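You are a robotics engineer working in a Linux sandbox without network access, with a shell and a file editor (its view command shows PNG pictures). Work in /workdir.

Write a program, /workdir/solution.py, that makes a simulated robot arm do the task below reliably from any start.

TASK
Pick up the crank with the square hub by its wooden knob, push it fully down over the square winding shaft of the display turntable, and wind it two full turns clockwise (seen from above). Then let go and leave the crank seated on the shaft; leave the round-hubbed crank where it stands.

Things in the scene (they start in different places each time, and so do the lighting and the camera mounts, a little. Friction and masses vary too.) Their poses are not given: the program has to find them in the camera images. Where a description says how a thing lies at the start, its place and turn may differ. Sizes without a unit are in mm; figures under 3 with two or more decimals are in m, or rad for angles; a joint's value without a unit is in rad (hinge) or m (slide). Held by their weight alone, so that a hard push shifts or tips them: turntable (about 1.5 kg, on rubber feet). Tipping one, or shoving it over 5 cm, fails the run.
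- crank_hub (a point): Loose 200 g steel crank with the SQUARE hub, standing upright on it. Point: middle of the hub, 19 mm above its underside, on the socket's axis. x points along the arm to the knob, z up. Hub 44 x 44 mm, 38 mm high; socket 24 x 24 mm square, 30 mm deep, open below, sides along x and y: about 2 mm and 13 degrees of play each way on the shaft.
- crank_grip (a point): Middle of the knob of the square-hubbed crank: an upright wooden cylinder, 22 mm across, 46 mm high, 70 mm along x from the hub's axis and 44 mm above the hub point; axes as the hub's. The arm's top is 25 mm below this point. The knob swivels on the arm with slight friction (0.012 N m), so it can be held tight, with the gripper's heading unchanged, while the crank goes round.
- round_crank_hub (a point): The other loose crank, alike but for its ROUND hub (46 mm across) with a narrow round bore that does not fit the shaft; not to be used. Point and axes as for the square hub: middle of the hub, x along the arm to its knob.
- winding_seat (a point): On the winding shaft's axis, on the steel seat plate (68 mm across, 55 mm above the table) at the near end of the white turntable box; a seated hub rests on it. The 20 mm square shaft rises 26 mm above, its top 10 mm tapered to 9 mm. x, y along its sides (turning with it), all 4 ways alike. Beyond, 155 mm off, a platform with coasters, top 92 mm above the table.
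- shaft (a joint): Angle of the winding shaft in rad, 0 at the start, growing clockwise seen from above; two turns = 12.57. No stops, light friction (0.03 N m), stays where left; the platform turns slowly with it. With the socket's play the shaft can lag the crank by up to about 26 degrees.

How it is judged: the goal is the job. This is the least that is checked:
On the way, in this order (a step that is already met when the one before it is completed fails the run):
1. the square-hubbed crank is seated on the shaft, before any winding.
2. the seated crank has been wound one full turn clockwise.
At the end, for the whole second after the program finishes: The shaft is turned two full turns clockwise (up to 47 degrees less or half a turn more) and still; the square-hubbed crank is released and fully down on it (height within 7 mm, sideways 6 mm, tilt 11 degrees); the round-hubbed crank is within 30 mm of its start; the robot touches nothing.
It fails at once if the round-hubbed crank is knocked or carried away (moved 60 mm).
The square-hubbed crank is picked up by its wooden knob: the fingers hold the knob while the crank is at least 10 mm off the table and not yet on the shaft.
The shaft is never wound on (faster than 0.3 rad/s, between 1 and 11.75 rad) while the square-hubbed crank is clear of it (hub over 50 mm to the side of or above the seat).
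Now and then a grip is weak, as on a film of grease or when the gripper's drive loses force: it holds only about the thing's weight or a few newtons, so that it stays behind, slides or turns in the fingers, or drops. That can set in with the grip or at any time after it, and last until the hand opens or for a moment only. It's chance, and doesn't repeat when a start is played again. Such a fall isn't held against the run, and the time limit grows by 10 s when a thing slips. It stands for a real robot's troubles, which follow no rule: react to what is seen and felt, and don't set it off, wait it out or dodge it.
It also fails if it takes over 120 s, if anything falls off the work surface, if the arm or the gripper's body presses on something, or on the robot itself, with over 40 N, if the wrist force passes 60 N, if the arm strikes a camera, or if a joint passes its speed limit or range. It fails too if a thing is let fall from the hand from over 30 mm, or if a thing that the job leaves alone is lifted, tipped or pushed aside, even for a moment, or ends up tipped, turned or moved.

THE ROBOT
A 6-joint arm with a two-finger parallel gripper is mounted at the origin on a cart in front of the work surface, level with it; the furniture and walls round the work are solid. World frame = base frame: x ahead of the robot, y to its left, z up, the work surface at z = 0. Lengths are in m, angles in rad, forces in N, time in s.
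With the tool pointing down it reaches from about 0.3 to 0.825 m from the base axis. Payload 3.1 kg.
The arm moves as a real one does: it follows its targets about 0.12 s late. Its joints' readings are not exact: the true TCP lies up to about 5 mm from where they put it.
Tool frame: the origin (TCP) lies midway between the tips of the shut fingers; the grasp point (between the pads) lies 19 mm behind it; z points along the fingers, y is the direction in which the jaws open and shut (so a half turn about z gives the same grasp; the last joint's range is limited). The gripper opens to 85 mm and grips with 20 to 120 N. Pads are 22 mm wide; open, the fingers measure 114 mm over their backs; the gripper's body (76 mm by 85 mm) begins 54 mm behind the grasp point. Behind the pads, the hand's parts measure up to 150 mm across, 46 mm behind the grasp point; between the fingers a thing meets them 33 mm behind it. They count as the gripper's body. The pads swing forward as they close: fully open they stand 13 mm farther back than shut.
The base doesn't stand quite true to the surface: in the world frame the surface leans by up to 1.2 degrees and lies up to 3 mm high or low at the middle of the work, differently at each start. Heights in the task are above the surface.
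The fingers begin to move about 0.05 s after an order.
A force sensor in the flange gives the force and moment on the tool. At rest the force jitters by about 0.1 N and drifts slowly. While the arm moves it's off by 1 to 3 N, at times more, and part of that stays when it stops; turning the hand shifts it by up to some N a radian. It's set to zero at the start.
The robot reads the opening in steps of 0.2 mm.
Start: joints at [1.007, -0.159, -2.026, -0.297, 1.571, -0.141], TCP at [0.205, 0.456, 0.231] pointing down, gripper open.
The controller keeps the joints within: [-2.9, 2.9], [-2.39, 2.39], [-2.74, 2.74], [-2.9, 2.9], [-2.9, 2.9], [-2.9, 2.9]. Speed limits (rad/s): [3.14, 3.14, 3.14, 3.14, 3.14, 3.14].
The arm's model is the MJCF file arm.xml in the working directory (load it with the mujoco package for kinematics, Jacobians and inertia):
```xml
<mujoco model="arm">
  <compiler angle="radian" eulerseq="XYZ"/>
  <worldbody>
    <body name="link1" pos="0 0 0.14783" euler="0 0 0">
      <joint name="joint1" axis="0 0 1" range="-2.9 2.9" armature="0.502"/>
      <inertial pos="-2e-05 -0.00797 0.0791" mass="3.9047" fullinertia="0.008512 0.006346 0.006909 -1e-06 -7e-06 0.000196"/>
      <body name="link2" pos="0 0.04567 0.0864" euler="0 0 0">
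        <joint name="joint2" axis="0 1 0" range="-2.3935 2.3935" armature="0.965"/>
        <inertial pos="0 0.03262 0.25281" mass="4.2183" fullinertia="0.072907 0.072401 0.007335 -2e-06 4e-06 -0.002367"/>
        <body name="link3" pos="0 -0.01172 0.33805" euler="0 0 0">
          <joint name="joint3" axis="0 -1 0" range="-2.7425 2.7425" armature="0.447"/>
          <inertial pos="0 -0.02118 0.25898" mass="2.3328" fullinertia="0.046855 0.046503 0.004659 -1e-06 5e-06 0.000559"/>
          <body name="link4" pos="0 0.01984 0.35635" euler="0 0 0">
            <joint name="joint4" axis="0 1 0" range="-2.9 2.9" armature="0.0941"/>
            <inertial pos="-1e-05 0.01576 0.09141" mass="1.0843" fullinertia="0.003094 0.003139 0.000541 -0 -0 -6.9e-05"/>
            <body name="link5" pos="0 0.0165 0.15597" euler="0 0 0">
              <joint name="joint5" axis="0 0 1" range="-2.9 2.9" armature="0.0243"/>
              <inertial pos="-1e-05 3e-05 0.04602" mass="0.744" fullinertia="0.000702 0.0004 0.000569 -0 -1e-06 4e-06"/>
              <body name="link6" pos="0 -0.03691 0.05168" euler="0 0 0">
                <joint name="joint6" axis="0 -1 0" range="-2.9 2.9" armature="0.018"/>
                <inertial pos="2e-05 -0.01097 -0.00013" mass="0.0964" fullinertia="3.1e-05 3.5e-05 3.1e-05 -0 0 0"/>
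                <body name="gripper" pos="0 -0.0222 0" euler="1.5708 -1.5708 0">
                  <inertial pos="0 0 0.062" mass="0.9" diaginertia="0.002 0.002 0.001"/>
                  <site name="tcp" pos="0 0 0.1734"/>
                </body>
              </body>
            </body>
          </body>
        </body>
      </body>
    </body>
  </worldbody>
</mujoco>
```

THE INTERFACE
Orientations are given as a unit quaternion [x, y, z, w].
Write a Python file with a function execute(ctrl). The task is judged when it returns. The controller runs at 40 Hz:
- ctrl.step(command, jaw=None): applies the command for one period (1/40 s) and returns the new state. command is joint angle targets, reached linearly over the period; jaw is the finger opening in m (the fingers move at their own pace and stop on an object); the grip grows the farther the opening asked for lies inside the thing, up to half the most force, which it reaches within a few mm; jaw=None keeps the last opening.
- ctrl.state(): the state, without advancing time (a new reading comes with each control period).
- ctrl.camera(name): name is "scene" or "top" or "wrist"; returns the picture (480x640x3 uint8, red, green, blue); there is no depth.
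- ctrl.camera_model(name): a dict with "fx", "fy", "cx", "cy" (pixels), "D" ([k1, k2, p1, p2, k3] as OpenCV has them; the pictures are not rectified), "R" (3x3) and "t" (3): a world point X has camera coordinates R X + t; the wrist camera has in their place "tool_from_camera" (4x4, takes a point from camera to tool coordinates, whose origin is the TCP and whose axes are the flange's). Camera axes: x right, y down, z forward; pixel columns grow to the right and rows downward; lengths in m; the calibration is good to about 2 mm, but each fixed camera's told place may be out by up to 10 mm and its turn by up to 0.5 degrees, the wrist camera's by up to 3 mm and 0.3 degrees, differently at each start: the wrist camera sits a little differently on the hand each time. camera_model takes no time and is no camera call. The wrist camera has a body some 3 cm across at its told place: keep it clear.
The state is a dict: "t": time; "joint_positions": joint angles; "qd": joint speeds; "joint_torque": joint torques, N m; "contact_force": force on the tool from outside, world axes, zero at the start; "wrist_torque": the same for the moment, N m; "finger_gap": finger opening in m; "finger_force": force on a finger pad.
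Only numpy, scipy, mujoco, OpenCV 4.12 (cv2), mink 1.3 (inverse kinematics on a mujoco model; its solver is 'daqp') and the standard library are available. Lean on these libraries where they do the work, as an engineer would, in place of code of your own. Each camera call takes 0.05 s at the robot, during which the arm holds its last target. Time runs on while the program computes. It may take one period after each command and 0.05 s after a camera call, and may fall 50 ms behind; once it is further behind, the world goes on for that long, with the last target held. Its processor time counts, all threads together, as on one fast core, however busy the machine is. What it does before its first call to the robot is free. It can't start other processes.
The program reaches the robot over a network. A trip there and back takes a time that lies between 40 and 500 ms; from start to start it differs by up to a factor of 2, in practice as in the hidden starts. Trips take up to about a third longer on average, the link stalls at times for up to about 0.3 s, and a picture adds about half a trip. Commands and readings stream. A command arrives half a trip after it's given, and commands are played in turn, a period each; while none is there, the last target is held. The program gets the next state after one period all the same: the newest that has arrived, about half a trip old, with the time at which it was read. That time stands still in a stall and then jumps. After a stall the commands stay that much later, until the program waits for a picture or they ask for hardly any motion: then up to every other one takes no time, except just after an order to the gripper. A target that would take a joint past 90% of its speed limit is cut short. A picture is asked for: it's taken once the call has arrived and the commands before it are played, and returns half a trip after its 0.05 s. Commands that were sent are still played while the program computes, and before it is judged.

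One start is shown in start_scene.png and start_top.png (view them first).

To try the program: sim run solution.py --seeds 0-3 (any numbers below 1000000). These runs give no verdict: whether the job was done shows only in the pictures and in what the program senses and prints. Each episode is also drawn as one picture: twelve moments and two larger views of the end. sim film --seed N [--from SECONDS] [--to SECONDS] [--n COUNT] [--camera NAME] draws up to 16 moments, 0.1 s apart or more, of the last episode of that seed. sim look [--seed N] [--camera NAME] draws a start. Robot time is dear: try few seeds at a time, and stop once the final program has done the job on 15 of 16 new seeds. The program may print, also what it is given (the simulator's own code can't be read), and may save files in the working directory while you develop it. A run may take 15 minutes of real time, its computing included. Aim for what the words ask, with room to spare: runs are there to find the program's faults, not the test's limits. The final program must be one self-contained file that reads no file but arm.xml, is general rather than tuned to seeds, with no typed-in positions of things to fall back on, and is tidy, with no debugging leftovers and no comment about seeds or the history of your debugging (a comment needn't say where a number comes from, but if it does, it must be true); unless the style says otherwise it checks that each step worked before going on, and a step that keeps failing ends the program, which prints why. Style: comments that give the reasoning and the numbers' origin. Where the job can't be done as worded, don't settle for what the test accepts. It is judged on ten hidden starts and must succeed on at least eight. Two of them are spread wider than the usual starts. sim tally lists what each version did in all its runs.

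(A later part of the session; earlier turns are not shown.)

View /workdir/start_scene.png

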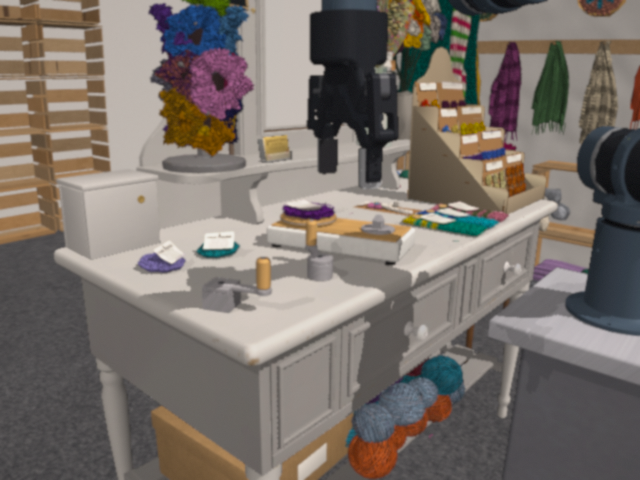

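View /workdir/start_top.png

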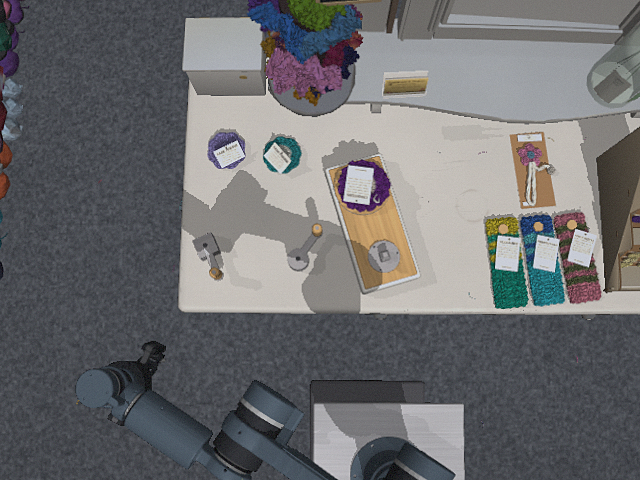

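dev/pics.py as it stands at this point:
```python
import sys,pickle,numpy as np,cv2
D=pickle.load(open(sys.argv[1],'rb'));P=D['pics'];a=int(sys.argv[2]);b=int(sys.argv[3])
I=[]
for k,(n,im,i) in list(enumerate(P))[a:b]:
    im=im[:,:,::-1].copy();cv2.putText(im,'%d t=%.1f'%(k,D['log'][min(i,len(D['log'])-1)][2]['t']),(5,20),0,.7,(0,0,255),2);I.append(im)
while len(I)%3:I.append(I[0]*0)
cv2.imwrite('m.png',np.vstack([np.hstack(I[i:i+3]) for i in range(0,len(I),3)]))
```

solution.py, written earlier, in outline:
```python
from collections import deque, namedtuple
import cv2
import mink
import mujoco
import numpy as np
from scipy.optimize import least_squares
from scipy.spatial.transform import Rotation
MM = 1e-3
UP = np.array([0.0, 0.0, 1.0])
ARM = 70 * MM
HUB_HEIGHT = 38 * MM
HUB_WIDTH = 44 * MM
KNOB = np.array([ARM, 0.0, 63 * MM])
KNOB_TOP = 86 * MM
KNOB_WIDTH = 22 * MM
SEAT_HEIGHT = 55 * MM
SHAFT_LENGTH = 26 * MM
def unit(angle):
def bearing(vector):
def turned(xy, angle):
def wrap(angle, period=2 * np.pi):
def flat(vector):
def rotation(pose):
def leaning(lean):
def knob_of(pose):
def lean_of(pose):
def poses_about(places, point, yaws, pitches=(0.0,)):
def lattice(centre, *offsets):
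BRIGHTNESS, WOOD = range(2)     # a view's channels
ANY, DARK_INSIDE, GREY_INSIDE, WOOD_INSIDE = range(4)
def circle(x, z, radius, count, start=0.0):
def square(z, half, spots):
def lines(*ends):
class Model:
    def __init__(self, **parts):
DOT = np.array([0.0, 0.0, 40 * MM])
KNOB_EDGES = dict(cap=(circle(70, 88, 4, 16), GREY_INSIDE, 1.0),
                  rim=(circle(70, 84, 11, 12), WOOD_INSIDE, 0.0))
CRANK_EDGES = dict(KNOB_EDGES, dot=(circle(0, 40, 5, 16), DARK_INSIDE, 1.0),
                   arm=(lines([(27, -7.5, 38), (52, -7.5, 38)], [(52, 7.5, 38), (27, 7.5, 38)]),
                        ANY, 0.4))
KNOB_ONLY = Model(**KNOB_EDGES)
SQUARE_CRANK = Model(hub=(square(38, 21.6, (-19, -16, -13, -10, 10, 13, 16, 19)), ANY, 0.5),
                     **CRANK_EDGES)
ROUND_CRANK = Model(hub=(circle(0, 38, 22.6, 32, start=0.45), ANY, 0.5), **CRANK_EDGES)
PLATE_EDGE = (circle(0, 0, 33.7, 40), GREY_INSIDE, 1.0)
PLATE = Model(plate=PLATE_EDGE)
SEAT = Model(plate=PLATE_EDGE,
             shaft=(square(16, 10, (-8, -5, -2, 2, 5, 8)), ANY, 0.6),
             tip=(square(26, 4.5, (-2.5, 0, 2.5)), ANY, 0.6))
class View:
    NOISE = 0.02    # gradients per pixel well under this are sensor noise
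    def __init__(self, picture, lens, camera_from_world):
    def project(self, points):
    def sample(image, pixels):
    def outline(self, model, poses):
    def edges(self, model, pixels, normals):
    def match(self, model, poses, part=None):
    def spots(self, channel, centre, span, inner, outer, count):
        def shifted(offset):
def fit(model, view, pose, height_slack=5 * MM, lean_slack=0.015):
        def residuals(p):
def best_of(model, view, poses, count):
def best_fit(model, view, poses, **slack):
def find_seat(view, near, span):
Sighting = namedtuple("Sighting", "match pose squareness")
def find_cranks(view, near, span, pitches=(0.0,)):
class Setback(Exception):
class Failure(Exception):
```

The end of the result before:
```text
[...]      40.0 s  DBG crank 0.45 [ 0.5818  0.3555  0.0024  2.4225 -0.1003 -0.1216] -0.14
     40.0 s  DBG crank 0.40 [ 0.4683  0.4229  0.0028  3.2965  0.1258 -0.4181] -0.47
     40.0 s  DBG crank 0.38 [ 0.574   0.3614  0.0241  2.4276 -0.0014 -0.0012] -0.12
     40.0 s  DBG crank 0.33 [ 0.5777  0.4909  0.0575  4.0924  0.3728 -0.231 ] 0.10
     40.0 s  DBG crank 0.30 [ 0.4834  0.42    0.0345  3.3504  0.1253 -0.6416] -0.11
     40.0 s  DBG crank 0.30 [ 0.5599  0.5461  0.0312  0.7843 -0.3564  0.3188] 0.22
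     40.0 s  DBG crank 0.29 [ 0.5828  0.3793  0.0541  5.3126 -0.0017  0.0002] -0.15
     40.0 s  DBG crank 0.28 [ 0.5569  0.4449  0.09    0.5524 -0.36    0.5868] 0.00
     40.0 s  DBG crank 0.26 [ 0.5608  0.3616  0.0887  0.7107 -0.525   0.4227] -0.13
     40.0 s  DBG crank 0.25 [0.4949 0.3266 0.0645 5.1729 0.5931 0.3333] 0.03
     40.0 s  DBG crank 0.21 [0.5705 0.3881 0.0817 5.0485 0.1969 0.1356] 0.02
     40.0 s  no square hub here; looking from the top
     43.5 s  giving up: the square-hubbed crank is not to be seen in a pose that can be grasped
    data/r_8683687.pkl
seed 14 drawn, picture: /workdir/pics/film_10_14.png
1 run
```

```bash
cd /workdir; python dev/plot.py data/r_7579687.pkl 28 61 .4401 -.0075; python dev/pics.py data/r_8683687.pkl 5 11; sim film --seed 14 --from 17.6 --to 19 --n 12 --camera wrist
```

View /workdir/p.png

View /workdir/m.png

```text
picture: /workdir/pics/part_2_14.png
```

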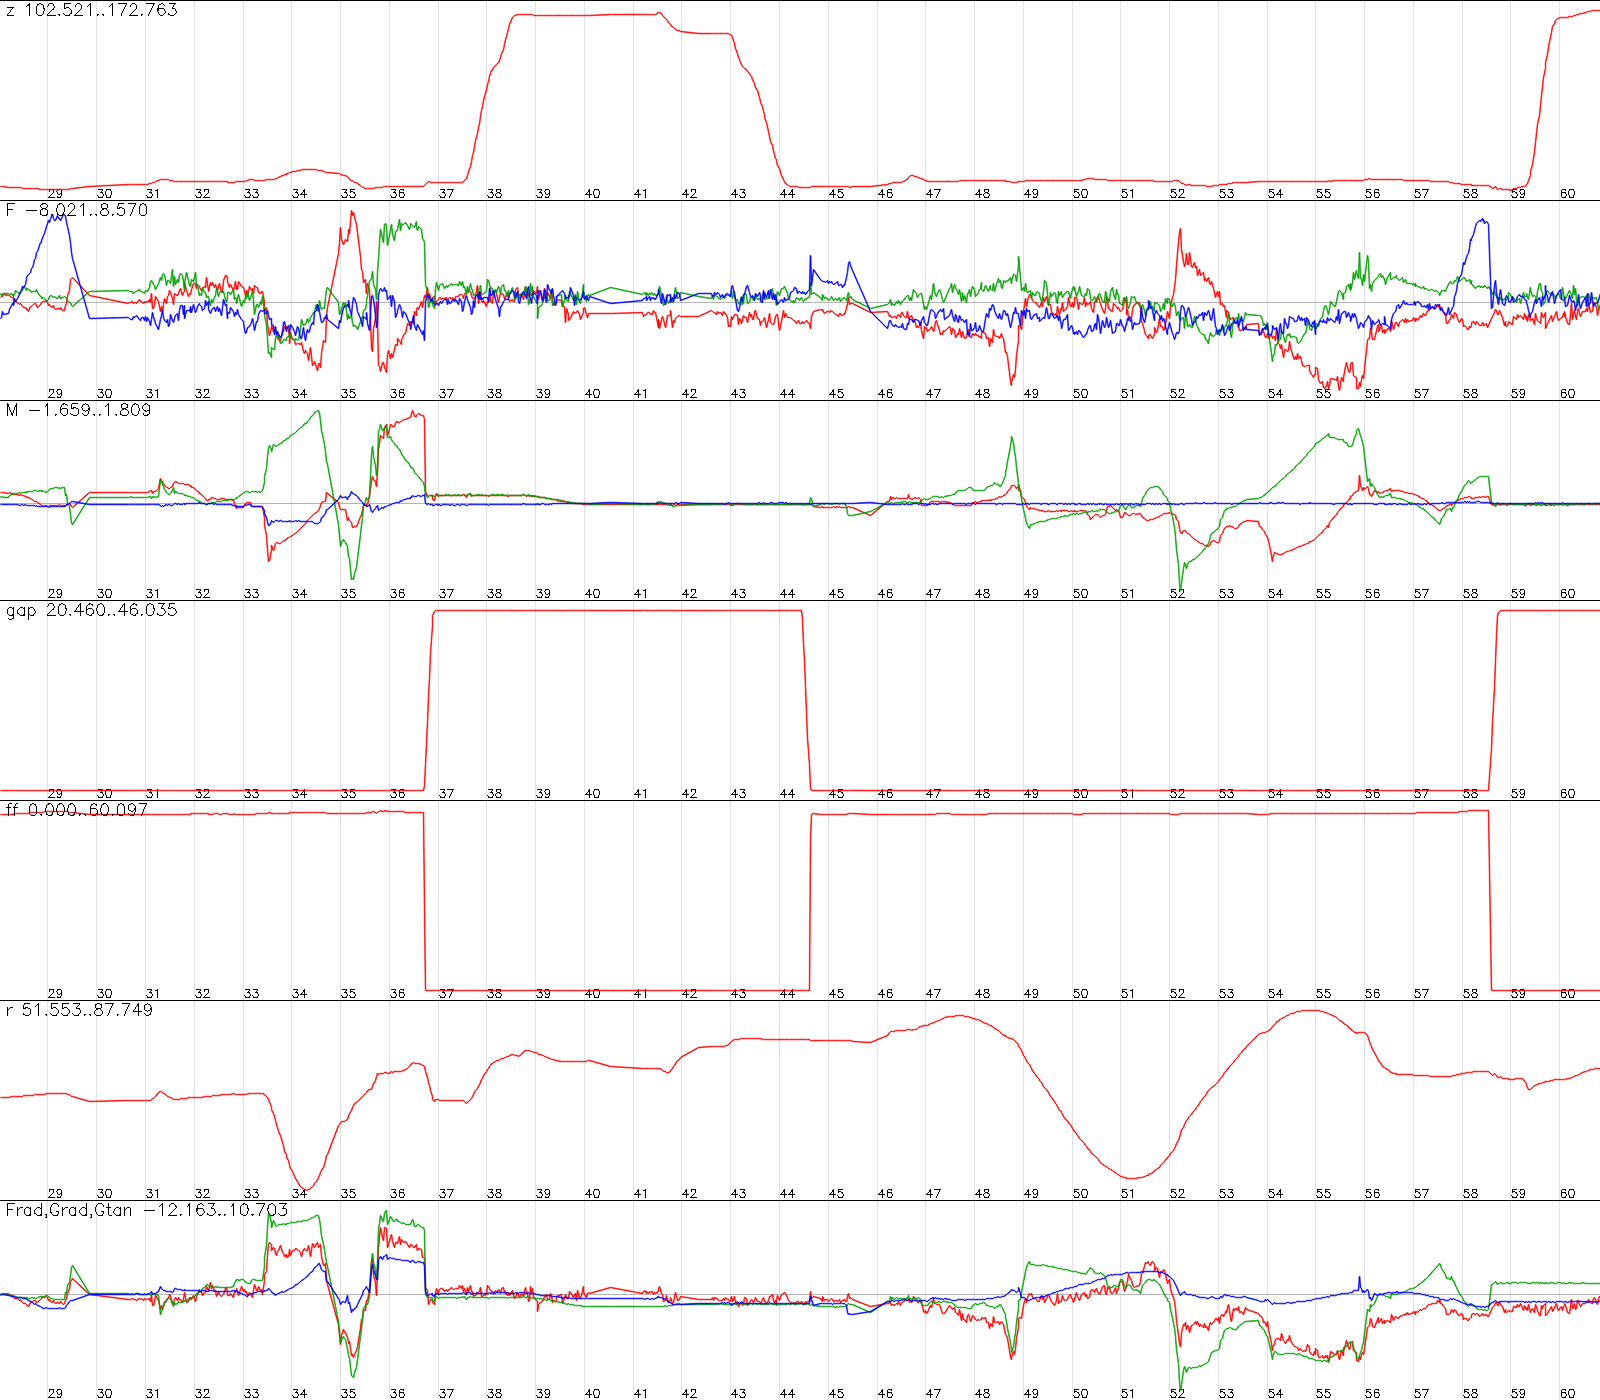

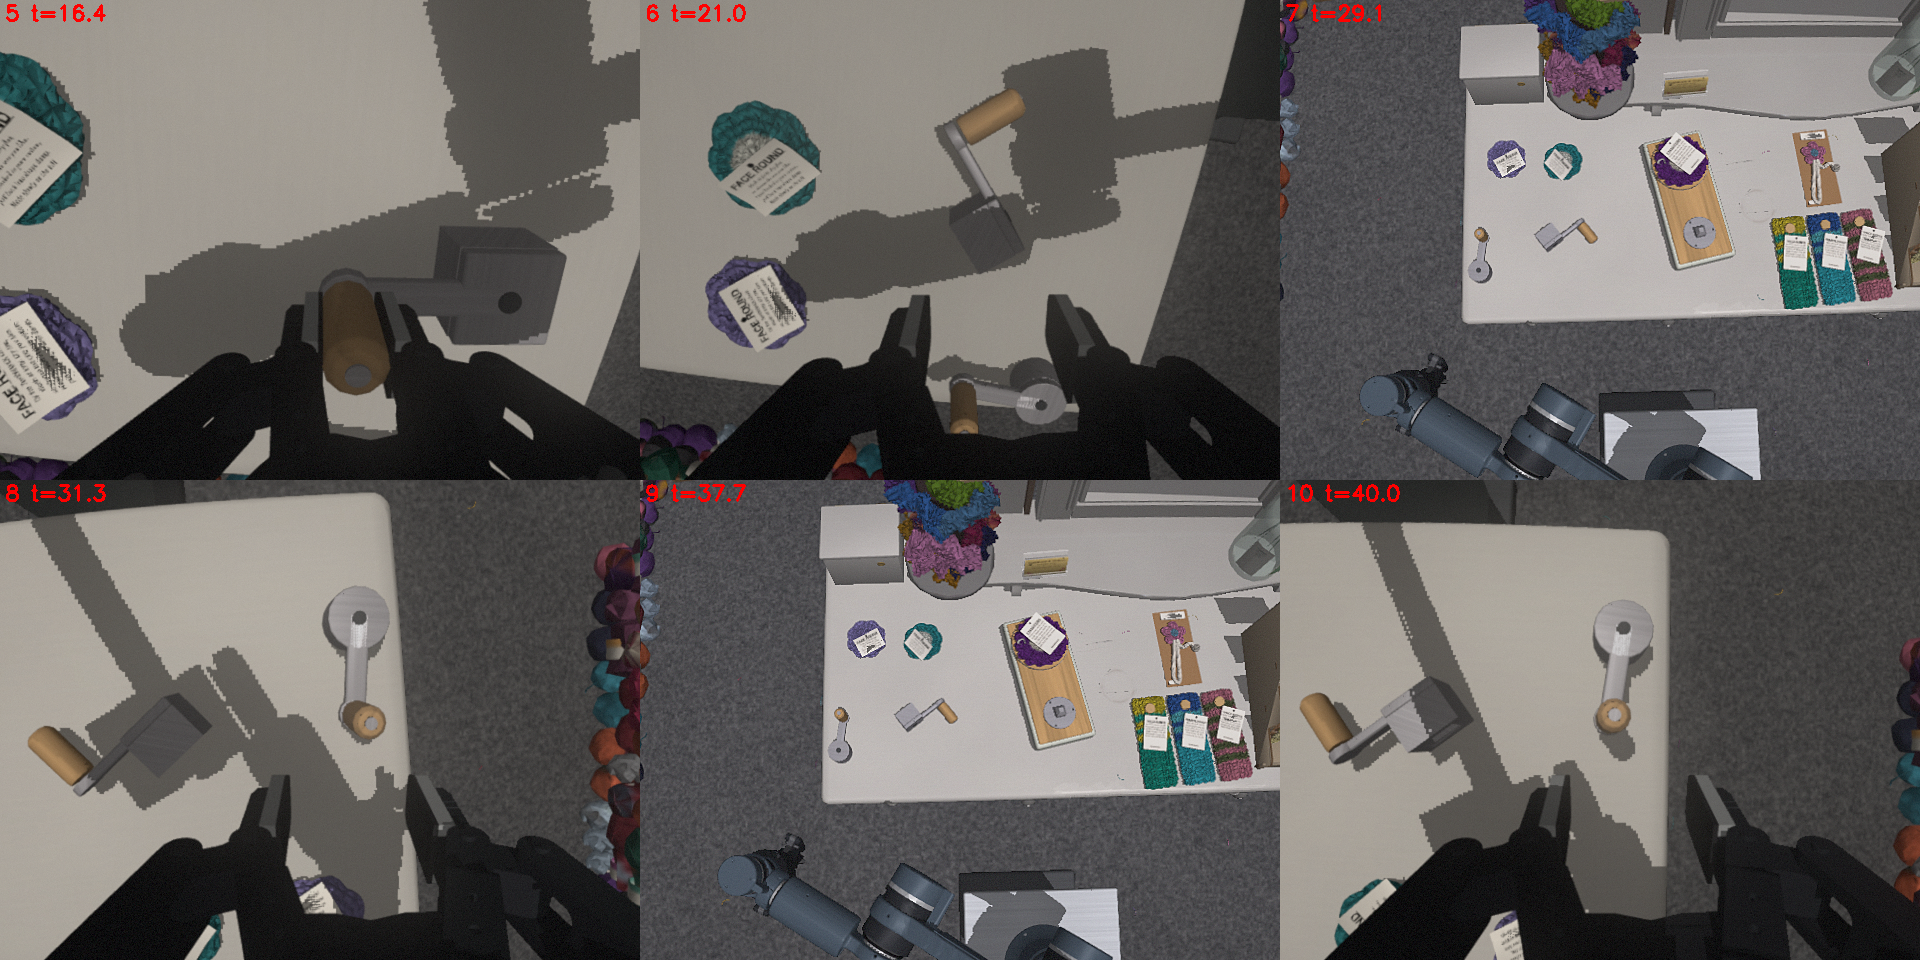

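```bash
cd /workdir; cat > dev/t5.py <<'E'
import pickle,sys,time;sys.path.insert(0,'.')
from solution import *
np.set_printoptions(precision=2,suppress=True,linewidth=200)
L=pickle.load(open('data/r_7579687.pkl','rb'))['log']
for l in L[::12]:
    if 32<l[2]['t']<36: print(l[0],l[2]['joint_positions'])
class C:
    def camera_model(s,n): return {'tool_from_camera':np.eye(4)}
    def state(s): return L[0][2]
    def step(s,q,j): return dict(L[0][2],joint_positions=q)
for z in(.015,.1):
 for pitch in(0,-15,-30,-45,45):
  r=Robot(C());r.move(np.array([.6,0,z]),1.5,np.radians([0,pitch]));x=.6
  while x>.2 and np.linalg.norm(r.tool()[:3,3]-r.position)<5e-4:
    x-=.005;r.step(np.array([x,0,z]))
  print(z,pitch,round(x,3),r.joints,'j4 at',r.arm.data.xpos[4])
E
python dev/t5.py
```

```text
[-0.22  0.05 -2.56 -1.33  1.38 -2.57] [-0.19  0.1  -2.5  -1.31  1.37 -2.54]
[-0.23  0.01 -2.61 -1.34  1.38 -2.59] [-0.22  0.06 -2.55 -1.33  1.38 -2.57]
[-0.24 -0.05 -2.67 -1.34  1.38 -2.59] [-0.23  0.01 -2.61 -1.34  1.38 -2.59]
[-0.23 -0.12 -2.72 -1.33  1.38 -2.58] [-0.24 -0.04 -2.66 -1.34  1.38 -2.59]
[-0.2  -0.17 -2.74 -1.29  1.37 -2.55] [-0.23 -0.11 -2.71 -1.33  1.38 -2.59]
[-0.15 -0.21 -2.74 -1.24  1.36 -2.5 ] [-0.21 -0.16 -2.74 -1.3   1.37 -2.56]
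[-0.09 -0.24 -2.74 -1.19  1.34 -2.45] [-0.16 -0.2  -2.74 -1.25  1.36 -2.52]
[-0.03 -0.26 -2.74 -1.16  1.33 -2.39] [-0.1  -0.24 -2.74 -1.2   1.34 -2.46]
[ 0.02 -0.26 -2.74 -1.15  1.31 -2.34] [-0.05 -0.26 -2.74 -1.16  1.33 -2.4 ]
[ 0.06 -0.25 -2.74 -1.15  1.3  -2.29] [ 0.   -0.26 -2.74 -1.15  1.32 -2.36]
[ 0.1  -0.19 -2.7  -1.16  1.3  -2.26] [ 0.04 -0.26 -2.74 -1.15  1.31 -2.31]
[ 0.12 -0.13 -2.65 -1.16  1.29 -2.23] [ 0.07 -0.24 -2.74 -1.15  1.3  -2.28]
[ 0.13 -0.06 -2.59 -1.16  1.29 -2.23] [ 0.11 -0.17 -2.68 -1.15  1.3  -2.25]
[ 0.12 -0.01 -2.54 -1.17  1.29 -2.23] [ 0.13 -0.11 -2.63 -1.16  1.3  -2.23]
0.015 0 0.35 [-0.2  -0.03 -2.74 -1.14  1.57 -1.7 ] j4 at [0.15 0.03 0.25]
0.015 -15 0.395 [-0.21  0.43 -2.74 -1.85  1.62 -1.7 ] j4 at [0.14 0.03 0.19]
0.015 -30 0.375 [-0.27  1.12 -2.74 -2.8   1.71 -1.74] j4 at [0.08 0.03 0.11]
0.015 -45 0.45 [-0.25  1.26 -2.44 -2.9   1.74 -1.68] j4 at [0.14 0.02 0.04]
0.015 45 0.2 [-0.19 -0.15 -2.47  0.02  1.43 -1.64] j4 at [0.22 0.01 0.32]
0.1 0 0.31 [-0.23 -0.74 -2.74 -0.44  1.57 -1.73] j4 at [0.11 0.03 0.33]
0.1 -15 0.4 [-0.21 -0.21 -2.74 -1.22  1.62 -1.7 ] j4 at [0.14 0.03 0.27]
0.1 -30 0.435 [-0.22  0.33 -2.74 -2.02  1.68 -1.69] j4 at [0.14 0.02 0.2 ]
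0.1 -45 0.41 [-0.29  0.98 -2.73 -2.9   1.77 -1.71] j4 at [0.1  0.03 0.12]
0.1 45 0.2 [-0.19 -0.36 -2.33  0.37  1.43 -1.64] j4 at [0.22 0.01 0.41]
```

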